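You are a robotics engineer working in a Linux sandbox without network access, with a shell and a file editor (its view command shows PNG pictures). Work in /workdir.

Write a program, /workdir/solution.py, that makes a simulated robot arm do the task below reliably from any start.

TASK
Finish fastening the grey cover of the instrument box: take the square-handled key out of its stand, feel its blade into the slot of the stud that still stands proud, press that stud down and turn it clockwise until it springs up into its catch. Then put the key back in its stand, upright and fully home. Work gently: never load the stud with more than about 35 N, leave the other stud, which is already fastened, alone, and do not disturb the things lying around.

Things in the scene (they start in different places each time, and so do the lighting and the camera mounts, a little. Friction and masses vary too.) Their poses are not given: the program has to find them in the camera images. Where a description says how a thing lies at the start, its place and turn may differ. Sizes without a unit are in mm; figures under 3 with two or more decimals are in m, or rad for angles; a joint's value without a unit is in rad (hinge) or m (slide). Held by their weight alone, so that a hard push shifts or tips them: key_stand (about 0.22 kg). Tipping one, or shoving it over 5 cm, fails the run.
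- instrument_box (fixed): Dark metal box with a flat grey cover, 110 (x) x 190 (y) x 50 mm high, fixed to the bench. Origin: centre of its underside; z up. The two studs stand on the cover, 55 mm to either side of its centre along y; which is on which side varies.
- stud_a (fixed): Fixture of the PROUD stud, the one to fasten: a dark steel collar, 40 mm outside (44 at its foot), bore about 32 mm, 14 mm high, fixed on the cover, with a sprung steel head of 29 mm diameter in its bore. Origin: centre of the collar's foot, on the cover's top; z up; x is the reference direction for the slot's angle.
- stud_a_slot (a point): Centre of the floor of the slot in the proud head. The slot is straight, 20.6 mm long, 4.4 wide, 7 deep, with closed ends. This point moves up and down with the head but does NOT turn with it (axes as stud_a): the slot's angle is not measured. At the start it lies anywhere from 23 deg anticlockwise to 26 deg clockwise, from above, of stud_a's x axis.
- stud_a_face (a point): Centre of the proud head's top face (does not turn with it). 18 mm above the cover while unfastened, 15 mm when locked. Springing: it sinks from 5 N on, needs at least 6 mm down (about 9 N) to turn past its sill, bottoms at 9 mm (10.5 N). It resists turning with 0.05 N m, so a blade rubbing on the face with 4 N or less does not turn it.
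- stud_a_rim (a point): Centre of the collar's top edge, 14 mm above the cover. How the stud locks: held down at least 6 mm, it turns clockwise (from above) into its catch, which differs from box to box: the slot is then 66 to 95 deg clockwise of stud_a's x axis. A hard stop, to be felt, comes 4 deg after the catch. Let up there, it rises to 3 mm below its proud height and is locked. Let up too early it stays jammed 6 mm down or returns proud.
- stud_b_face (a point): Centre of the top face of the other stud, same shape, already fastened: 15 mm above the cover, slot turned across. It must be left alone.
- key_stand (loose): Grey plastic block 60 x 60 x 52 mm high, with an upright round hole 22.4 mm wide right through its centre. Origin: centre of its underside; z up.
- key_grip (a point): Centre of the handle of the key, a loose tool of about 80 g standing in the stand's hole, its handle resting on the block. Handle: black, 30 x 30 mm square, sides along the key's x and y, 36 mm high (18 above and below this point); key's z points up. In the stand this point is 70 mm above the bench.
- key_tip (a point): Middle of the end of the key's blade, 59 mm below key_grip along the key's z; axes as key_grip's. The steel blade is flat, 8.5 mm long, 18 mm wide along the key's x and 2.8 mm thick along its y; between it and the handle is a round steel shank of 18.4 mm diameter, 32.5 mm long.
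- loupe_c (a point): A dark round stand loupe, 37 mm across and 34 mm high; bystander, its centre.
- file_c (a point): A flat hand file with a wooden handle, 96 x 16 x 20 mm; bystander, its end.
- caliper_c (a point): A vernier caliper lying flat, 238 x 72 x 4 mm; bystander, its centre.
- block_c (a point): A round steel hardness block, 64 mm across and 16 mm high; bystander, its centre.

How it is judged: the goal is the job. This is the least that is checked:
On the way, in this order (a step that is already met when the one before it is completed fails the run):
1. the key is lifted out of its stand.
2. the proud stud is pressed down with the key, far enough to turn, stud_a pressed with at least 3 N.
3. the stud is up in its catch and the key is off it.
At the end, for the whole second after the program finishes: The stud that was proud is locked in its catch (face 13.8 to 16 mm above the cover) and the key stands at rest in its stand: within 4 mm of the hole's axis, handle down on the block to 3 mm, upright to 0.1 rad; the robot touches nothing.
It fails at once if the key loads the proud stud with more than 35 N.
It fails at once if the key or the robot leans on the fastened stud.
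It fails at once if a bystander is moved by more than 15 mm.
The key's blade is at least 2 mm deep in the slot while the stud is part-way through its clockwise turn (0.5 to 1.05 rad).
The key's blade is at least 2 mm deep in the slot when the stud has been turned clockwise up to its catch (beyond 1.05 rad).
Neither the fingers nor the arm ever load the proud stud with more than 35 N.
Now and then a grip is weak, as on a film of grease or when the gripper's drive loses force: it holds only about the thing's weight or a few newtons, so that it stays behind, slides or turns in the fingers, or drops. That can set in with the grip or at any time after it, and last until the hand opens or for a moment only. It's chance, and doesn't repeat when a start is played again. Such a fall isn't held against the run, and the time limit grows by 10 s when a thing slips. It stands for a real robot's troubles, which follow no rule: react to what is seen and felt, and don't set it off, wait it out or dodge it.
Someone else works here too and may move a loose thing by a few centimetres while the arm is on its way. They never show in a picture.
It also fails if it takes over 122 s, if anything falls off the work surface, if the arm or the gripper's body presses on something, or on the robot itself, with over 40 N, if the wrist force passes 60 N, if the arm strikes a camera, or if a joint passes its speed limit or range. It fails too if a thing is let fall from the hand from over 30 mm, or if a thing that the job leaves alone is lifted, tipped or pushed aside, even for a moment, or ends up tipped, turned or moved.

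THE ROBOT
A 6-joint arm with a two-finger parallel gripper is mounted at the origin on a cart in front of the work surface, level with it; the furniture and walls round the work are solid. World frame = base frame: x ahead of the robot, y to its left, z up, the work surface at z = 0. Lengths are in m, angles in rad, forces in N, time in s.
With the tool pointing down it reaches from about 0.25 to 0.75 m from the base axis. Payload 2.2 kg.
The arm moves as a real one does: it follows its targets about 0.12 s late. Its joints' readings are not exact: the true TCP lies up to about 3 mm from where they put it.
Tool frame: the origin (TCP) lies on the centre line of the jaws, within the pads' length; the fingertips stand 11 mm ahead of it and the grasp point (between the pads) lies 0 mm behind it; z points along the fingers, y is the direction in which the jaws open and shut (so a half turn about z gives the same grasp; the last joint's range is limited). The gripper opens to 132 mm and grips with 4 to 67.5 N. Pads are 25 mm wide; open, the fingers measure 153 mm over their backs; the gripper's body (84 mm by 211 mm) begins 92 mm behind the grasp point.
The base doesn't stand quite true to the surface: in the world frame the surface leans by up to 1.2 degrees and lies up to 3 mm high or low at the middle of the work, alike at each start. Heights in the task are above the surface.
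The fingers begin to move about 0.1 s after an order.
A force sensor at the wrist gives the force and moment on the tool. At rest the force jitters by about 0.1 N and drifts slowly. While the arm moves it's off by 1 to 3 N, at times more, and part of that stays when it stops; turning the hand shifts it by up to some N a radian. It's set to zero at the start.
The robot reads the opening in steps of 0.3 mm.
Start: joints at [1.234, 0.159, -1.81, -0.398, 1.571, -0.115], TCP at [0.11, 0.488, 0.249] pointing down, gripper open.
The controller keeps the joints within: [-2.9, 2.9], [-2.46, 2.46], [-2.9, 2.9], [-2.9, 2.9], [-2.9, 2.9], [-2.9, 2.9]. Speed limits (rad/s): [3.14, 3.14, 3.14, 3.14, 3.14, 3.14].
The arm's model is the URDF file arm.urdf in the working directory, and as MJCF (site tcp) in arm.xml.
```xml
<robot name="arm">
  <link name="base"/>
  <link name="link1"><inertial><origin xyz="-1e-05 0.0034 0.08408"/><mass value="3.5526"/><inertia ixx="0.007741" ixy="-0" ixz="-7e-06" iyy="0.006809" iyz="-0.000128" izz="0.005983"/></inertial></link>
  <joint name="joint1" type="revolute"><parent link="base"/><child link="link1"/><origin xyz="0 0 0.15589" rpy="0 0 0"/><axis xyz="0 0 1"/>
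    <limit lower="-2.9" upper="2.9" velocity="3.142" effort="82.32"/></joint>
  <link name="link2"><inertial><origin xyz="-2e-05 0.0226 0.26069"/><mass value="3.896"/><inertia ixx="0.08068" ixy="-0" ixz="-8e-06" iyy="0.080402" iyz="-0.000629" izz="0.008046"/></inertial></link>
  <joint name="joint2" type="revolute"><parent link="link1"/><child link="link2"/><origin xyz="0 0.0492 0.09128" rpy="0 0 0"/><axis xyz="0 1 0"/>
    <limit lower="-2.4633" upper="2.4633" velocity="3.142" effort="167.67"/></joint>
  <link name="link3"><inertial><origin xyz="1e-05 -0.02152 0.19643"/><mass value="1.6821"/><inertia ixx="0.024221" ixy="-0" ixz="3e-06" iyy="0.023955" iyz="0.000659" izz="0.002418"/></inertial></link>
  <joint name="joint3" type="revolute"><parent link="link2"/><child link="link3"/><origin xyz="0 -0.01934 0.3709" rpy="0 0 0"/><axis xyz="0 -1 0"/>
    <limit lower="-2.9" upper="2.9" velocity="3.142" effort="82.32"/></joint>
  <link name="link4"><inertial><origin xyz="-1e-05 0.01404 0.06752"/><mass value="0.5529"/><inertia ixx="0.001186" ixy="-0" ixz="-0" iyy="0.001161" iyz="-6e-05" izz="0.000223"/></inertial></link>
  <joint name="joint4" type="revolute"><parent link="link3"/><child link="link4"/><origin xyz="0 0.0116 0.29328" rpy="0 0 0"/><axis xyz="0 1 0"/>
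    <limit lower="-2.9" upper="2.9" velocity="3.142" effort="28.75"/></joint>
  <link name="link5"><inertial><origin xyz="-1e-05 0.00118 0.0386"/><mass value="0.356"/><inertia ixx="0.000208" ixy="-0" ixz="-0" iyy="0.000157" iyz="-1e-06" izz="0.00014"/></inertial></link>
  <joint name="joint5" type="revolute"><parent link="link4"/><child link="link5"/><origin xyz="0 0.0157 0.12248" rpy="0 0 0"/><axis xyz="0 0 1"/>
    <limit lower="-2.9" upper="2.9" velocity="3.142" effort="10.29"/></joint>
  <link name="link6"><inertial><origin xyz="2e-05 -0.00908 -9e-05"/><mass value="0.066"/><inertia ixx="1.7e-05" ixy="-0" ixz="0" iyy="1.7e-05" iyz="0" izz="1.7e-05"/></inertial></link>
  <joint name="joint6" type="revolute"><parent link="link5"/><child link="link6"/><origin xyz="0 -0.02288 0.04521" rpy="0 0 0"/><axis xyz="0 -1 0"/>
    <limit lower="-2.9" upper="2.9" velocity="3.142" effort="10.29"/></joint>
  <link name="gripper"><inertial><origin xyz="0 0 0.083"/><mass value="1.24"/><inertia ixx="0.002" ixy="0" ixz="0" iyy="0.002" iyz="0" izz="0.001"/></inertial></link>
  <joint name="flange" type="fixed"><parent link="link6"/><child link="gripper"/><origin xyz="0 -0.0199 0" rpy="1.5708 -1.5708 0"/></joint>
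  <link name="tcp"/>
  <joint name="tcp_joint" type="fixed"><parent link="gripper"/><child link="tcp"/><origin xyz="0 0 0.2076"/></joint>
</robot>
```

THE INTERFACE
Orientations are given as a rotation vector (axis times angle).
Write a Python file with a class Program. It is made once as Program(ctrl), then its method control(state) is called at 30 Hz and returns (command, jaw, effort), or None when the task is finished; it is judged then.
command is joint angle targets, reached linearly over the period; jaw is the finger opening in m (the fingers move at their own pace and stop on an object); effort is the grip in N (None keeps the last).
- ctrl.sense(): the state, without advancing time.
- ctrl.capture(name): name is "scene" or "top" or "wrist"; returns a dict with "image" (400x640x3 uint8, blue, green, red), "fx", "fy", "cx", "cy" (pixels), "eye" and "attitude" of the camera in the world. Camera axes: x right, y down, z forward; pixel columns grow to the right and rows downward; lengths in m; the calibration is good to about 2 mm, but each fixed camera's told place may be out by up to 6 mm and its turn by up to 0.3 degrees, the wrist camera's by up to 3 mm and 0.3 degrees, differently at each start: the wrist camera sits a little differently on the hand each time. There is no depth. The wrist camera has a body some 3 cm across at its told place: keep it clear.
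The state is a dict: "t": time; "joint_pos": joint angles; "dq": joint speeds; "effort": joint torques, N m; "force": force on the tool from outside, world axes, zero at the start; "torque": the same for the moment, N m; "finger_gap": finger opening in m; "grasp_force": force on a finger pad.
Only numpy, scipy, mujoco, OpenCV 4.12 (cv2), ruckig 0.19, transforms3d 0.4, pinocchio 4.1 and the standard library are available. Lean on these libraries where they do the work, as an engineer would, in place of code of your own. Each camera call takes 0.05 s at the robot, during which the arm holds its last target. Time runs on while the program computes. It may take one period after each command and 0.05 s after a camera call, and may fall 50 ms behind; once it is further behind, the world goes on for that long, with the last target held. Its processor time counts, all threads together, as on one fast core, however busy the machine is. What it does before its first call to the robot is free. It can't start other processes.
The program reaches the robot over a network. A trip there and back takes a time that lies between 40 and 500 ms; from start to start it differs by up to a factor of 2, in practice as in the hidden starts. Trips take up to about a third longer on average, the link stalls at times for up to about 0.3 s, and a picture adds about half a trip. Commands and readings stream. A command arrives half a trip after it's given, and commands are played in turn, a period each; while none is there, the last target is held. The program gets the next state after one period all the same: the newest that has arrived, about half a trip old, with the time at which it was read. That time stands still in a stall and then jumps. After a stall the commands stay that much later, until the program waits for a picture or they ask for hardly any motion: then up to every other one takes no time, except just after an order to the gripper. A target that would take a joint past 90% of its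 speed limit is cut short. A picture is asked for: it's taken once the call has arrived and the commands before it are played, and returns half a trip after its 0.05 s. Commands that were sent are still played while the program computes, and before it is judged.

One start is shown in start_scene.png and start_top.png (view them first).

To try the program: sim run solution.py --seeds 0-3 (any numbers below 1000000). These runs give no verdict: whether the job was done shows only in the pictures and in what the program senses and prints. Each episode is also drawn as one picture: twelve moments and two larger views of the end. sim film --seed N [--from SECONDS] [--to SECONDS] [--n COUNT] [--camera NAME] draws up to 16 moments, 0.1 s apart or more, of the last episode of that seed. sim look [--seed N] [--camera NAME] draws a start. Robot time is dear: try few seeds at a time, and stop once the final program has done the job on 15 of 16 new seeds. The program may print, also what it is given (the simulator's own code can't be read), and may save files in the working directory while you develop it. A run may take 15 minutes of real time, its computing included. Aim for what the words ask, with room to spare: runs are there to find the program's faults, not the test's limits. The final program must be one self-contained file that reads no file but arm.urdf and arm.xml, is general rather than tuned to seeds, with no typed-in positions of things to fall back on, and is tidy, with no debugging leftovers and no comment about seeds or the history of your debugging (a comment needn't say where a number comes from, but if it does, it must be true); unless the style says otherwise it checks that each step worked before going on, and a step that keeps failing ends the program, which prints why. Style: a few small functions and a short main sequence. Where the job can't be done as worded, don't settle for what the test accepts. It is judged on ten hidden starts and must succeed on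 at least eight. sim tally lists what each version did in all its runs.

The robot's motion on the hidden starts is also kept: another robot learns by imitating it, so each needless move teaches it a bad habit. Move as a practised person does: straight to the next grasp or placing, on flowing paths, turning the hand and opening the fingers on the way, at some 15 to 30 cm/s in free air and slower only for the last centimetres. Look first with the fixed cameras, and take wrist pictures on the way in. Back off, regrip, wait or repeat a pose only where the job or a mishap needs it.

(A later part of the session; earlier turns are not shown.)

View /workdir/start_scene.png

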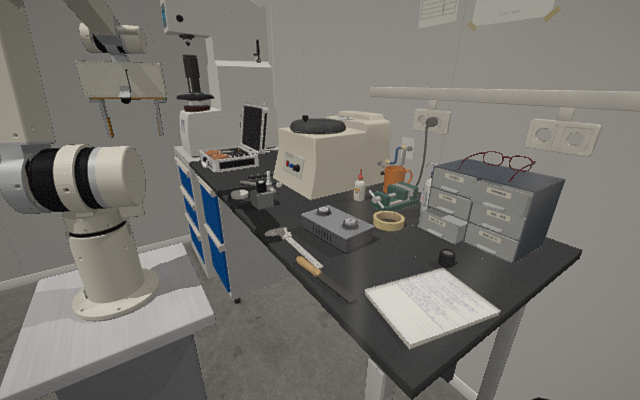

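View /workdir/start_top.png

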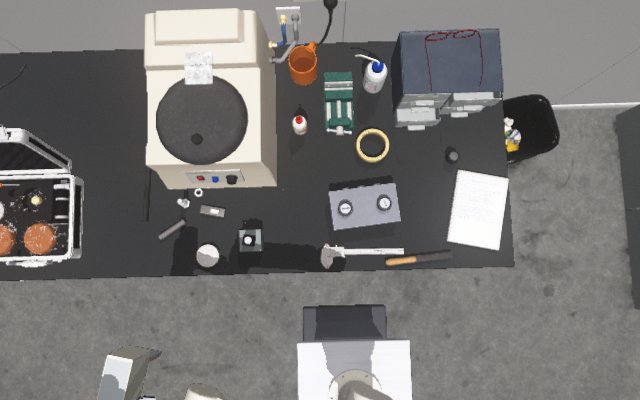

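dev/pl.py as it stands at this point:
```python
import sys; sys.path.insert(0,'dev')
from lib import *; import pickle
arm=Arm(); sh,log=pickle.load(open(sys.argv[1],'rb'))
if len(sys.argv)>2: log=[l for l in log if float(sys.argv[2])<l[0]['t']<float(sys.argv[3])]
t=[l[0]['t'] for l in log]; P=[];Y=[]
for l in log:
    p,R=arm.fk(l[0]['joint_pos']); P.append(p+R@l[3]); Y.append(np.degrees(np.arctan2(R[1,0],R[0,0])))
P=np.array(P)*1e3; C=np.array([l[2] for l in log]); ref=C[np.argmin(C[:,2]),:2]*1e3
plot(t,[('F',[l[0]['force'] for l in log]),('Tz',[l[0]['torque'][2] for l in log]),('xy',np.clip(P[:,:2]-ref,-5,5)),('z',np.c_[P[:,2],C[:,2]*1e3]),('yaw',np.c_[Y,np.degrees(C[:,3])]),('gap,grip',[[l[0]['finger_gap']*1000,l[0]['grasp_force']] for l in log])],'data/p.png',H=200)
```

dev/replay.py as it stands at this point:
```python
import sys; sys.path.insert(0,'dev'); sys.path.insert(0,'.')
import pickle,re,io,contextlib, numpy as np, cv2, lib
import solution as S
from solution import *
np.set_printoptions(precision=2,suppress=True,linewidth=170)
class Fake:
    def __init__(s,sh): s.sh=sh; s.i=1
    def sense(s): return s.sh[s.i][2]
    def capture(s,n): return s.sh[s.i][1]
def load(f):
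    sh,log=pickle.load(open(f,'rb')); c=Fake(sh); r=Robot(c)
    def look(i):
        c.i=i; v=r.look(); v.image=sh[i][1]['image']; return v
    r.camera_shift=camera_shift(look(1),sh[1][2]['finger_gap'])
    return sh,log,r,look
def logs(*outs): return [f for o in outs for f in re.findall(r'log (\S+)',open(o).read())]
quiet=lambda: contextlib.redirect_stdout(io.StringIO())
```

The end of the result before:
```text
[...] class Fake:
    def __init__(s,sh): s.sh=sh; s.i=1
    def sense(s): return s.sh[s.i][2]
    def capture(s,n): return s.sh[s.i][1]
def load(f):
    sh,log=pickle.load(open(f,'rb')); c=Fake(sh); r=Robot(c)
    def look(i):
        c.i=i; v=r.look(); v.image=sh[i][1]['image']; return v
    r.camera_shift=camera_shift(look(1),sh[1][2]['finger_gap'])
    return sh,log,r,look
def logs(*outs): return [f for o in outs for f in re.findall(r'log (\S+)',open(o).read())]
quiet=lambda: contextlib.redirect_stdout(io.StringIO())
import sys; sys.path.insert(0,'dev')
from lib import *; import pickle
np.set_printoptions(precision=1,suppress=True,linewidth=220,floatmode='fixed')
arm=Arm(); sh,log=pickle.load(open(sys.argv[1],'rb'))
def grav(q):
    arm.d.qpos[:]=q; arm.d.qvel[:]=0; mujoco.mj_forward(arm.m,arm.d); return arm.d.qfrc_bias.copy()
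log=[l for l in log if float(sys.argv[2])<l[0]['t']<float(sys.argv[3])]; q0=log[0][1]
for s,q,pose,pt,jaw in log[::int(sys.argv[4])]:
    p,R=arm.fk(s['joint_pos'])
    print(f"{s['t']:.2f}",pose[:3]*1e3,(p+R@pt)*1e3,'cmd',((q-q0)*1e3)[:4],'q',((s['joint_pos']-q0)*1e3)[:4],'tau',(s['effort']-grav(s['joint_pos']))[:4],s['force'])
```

```bash
cd /workdir && python3 dev/pl.py data/run_39309_7500.pkl 9 27 && cp data/p.png data/p1.png; python3 dev/pl.py data/run_38799_9778.pkl 14 46; python3 - <<'EOF'
import sys; sys.path.insert(0,'dev')
from replay import *
for f,o in (('data/run_39309_7500.pkl','a'),('data/run_38799_9778.pkl','b')):
    sh,log,r,look=load(f)
    print([ (i,round(s[2]['t'],1),round(s[2]['finger_gap']*1e3,1)) for i,s in enumerate(sh)])
    ims=[cv2.resize(s[1]['image'][130:370,210:450],None,fx=1.3,fy=1.3) for s in sh[2:14]]
    while len(ims)<12: ims.append(ims[0]*0)
    cv2.imwrite(f'data/{o}.png',np.vstack([np.hstack(ims[k*4:k*4+4]) for k in range(3)]))
EOF
```

View /workdir/data/p1.png

View /workdir/data/a.png

View /workdir/data/p.png

```text
[(0, 0.2, 132.4), (1, 0.7, 132.4), (2, 2.7, 109.9), (3, 7.0, 29.9), (4, 8.3, 29.9), (5, 11.4, 29.9), (6, 14.9, 29.9), (7, 19.1, 29.9), (8, 23.7, 39.0), (9, 24.4, 29.9), (10, 26.7, 29.9), (11, 27.1, 29.9), (12, 27.4, 29.9), (13, 27.8, 29.9), (14, 28.1, 29.9)]
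[(0, 0.3, 132.4), (1, 0.9, 132.4), (2, 3.2, 109.9), (3, 8.0, 109.9), (4, 12.7, 29.9), (5, 14.4, 29.9), (6, 20.2, 39.7), (7, 21.7, 29.9), (8, 30.4, 39.0), (9, 31.6, 29.9), (10, 47.8, 30.7), (11, 48.2, 30.7), (12, 48.7, 30.7), (13, 49.2, 30.7), (14, 49.7, 30.7)]
```

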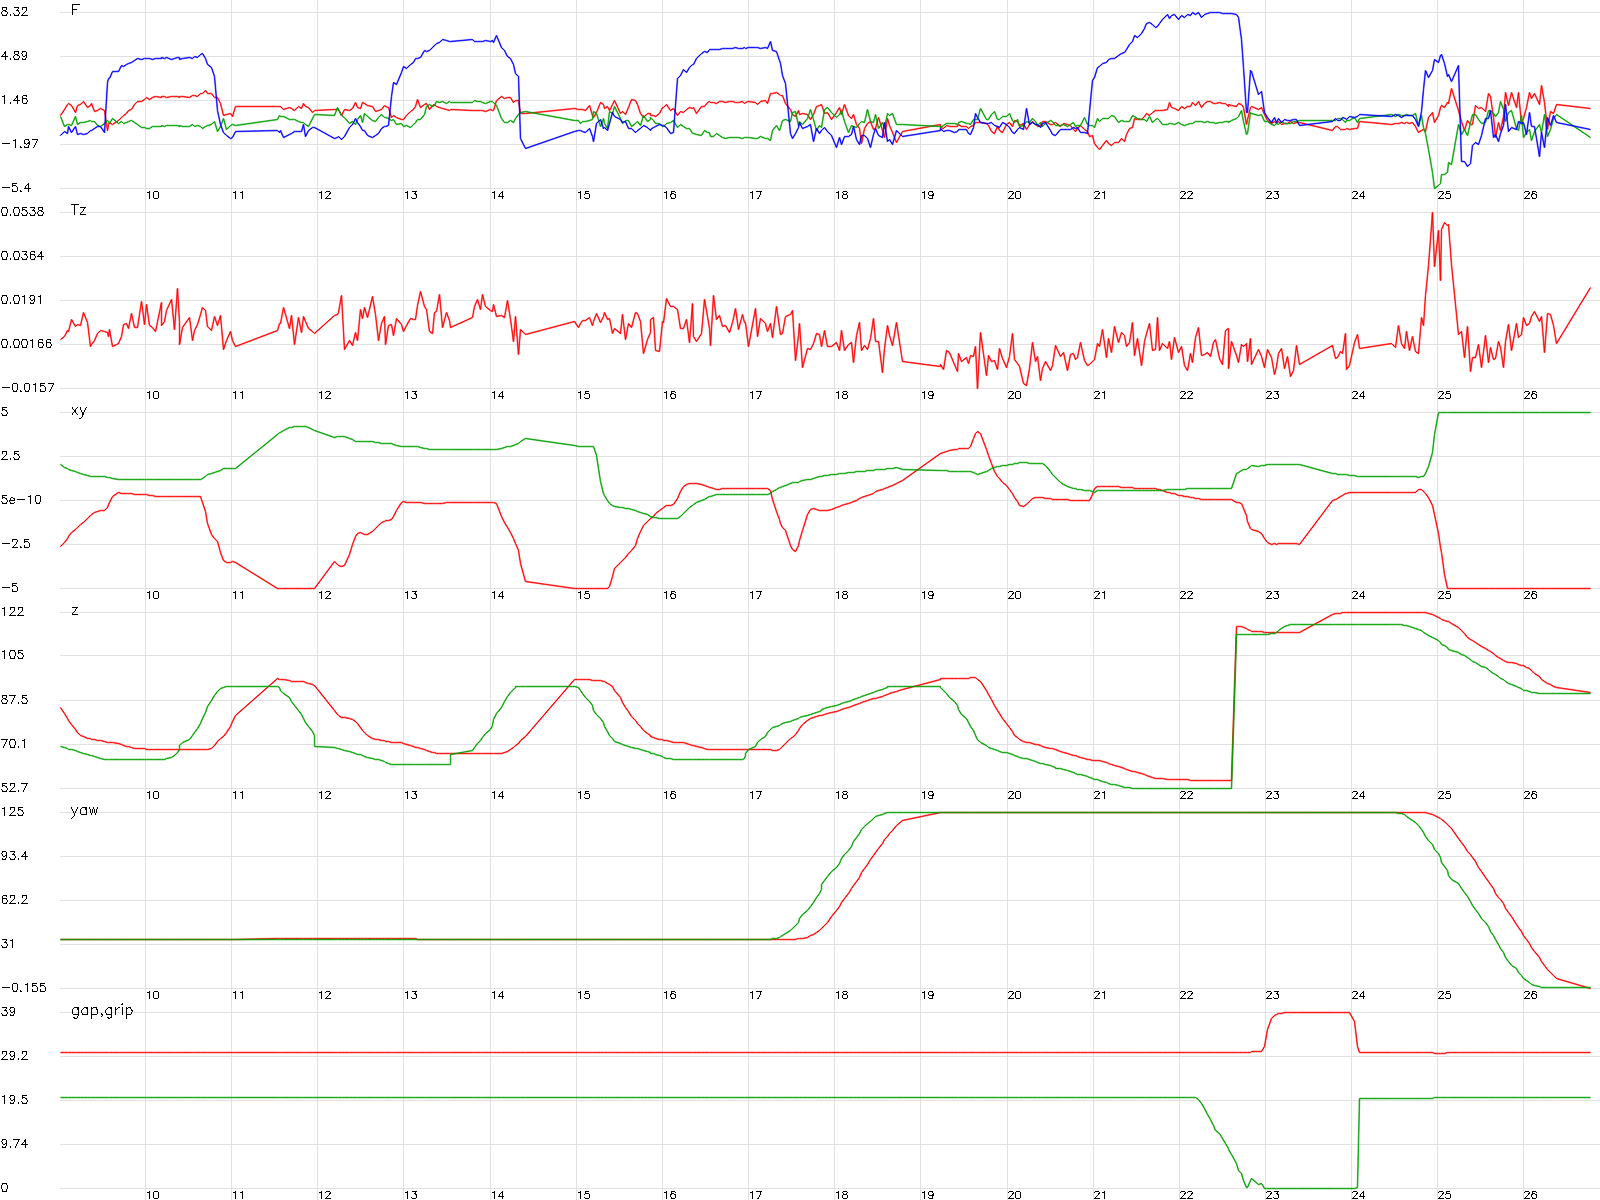

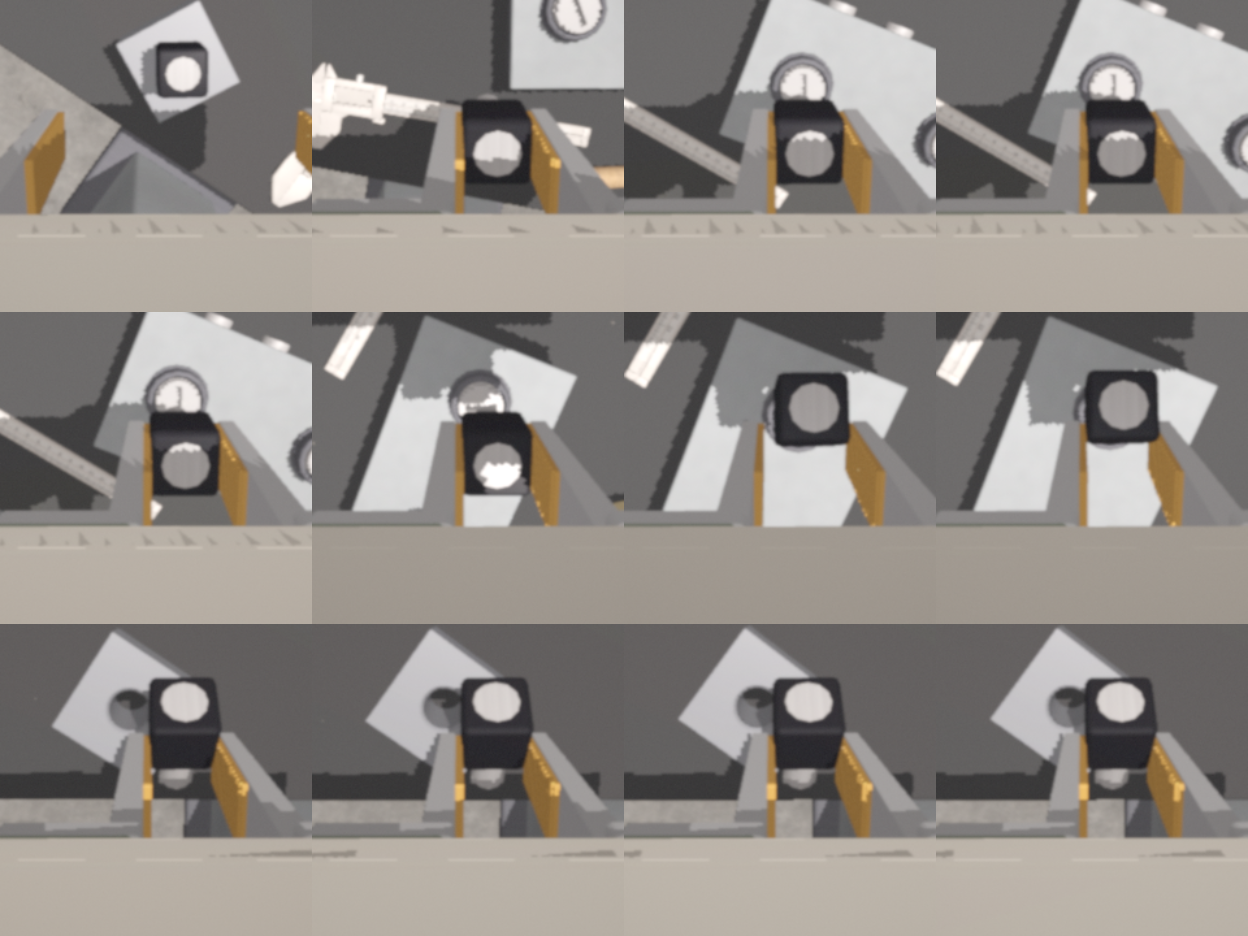

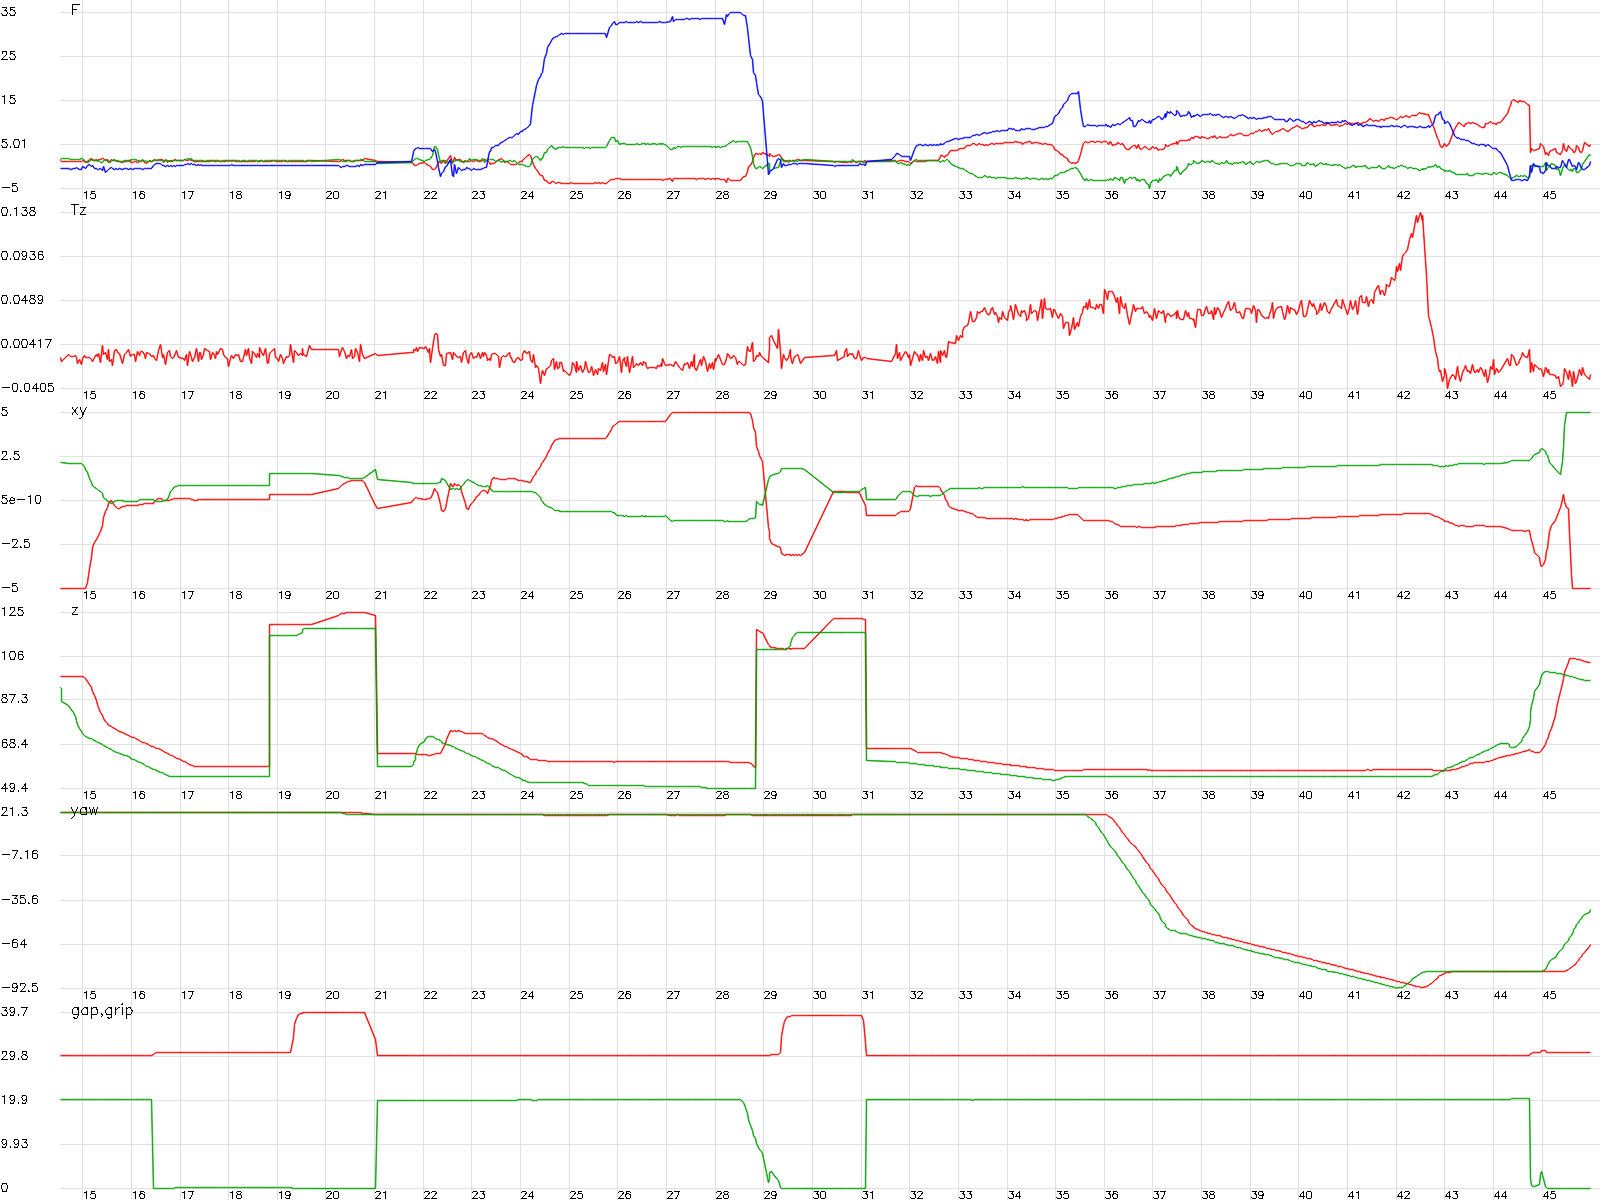

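```bash
cd /workdir && cat > dev/brush.py <<'EOF'
import sys,glob,os; sys.path.insert(0,'dev')
from replay import *
def marks(view,cap,yaw):
    ticks=np.arange(-16,17)*MM/2
    s=view.shade(patch(cap,yaw,ticks,ticks))
    across,along=np.gradient(cv2.GaussianBlur(s,(0,0),1.5))
    even=cv2.dilate(np.hypot(across,along),np.ones((3,3)))<0.006
    return np.array([np.sum(across[even]**2),np.sum(along[even]**2)])*1e4, even.mean(), np.exp(np.median(s))-10
for f in sorted(glob.glob('data/run_*.pkl'),key=os.path.getmtime):
    try:
        sh,log,r,look=load(f)
        top=View(sh[0][1]); g,_=survey(top)
        v=look(2); g,y=see_key(v,g,80*MM); hy=bearing(v.hand_axes[:,0]); y=hy+wrap(y-hy,np.pi/2)
        idx=[i for i in range(3,len(sh)) if abs(sh[i][2]['finger_gap']-.03)<.001][:2]
        # hand yaw at the first grasp
        gy=[l[2][3] for l in log if l[4]<.02][0]; y=gy
        out=[marks(v,g+HANDLE_HALF_HEIGHT*UP,y)]
        for i in idx:
            w=look(i); x=see_held_key(w,.03)
            cap=w.from_hand([np.array([x[0],0,x[1]-HANDLE_HALF_HEIGHT])])[0]
            out.append(marks(w,cap,bearing(w.hand_axes[:,0])))
        print(f[9:-4].ljust(12),f'{y/DEG:6.1f}',len(sh),' | '.join(f'{m[0]:6.2f} {m[1]:6.2f} {e:.2f} {b:3.0f}' for m,e,b in out))
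    except Exception as e: print(f,repr(e))
EOF
python3 dev/brush.py
```

```text
38722_6747    -19.4 7   3.93  20.11 0.65 250 |   1.48  53.52 0.52 176 |   1.55  38.63 0.44 148
39204_8250      8.2 8   2.41  17.69 0.57 177
38402_7847    -34.5 8   1.51   2.20 0.56 254
38043_8438    -11.3 8   0.66   0.48 0.70 255
37705_8136     44.3 8   3.32  18.81 0.65 244
40311_9823    -29.5 7   3.03  17.92 0.62 158 |   1.38  29.10 0.68 150 |   1.96  35.02 0.68 116
40289_8749      3.0 7   3.05   4.89 0.65 237 |   1.79   7.94 0.71 161 |   1.12   8.42 0.70 151
38910_8029     28.1 7   2.97  21.71 0.66 238 |   1.06  45.32 0.67 158 |   1.31  34.35 0.43 138
40436_7981     32.5 7   4.87  34.52 0.64 155 |   3.63  52.51 0.66 122 |   5.51  46.06 0.53  81
40509_8566     25.0 7   4.26  13.11 0.65 224 |   1.43  22.60 0.70 148 |   2.01  22.05 0.70 147
37944_8618     12.0 7   3.17  15.48 0.34 172 |   2.58  30.01 0.69 154 |   2.24  27.90 0.69 164
36954_6220    -48.0 7   4.84  21.83 0.55 227 |   1.91  22.62 0.65 214 |   1.27  21.64 0.71 225
37396_8199    -37.1 7   3.84  20.37 0.61 242 |   1.36  22.21 0.56 221 |   0.70  22.90 0.58 227
38248_8521    -41.9 7   2.53  11.57 0.64 253 |   0.41  23.81 0.55 198 |   1.14  11.42 0.35 239
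37048_9998    -20.6 7   1.83  10.41 0.45 201 |   1.88  23.36 0.69 140 |   1.86  24.91 0.68 134
40467_8812     14.8 7   3.60  38.32 0.35 161 |   1.21  51.65 0.69 156 |   3.51  50.55 0.61 105
39813_7116    -28.7 7   2.41   7.38 0.31 185 |   1.92  12.72 0.69 177 |   1.52  13.00 0.68 186
37404_9241    -23.6 7   1.93   9.86 0.64 253 |   0.85   8.22 0.31 186 |   1.25   7.52 0.22 202
37523_7189     27.1 7   1.98   1.45 0.69 255 |   1.16  15.24 0.70 187 |   1.07  15.53 0.70 186
38031_7293     27.0 7   2.65  10.53 0.64 247 |   1.04   9.75 0.41 181 |   0.94  16.81 0.70 200
39022_9131     22.6 7   2.74   5.70 0.47 180 |   1.40  12.22 0.70 168 |   1.48  11.14 0.63 140
36982_6591    -27.0 7   0.31   0.23 0.72 255 |   1.47  12.72 0.54 180 |   1.72   9.37 0.39 124
40914_8393     49.5 7   3.89  33.23 0.46 153 |   1.99  21.63 0.42 140 |   2.02  16.44 0.36 101
37787_7556     17.0 7   2.21  10.19 0.66 252 |   2.28  28.82 0.67 162 |   2.76  43.01 0.69 122
38409_9159     16.1 7   2.82  19.97 0.65 230 |   1.09  19.94 0.38 200 |   1.01  17.65 0.70 252
37557_8178     25.4 11   3.71  40.66 0.62 203 |   1.49  37.20 0.59 162 |   2.13  44.67 0.54 119
38981_8920     51.3 14  25.14   3.07 0.65 214 |  31.22   1.23 0.60 186 |  25.42   0.95 0.50 192
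39241_8486      4.8 10   3.79  13.91 0.38 173 |   1.33  33.62 0.69 155 |   1.39  34.40 0.71 161
37318_7783    -34.2 12   4.04  24.04 0.60 151 |   2.80  52.18 0.70 129 |   6.57  44.42 0.60  82
38799_9778     -3.6 15   3.15  38.38 0.61 165 |   2.47  55.62 0.68 141 |   3.09  64.26 0.66 111
39309_7500     36.2 15  15.22   6.93 0.64 237 |  12.99   0.95 0.36 219 |  24.77   1.55 0.49 149
```

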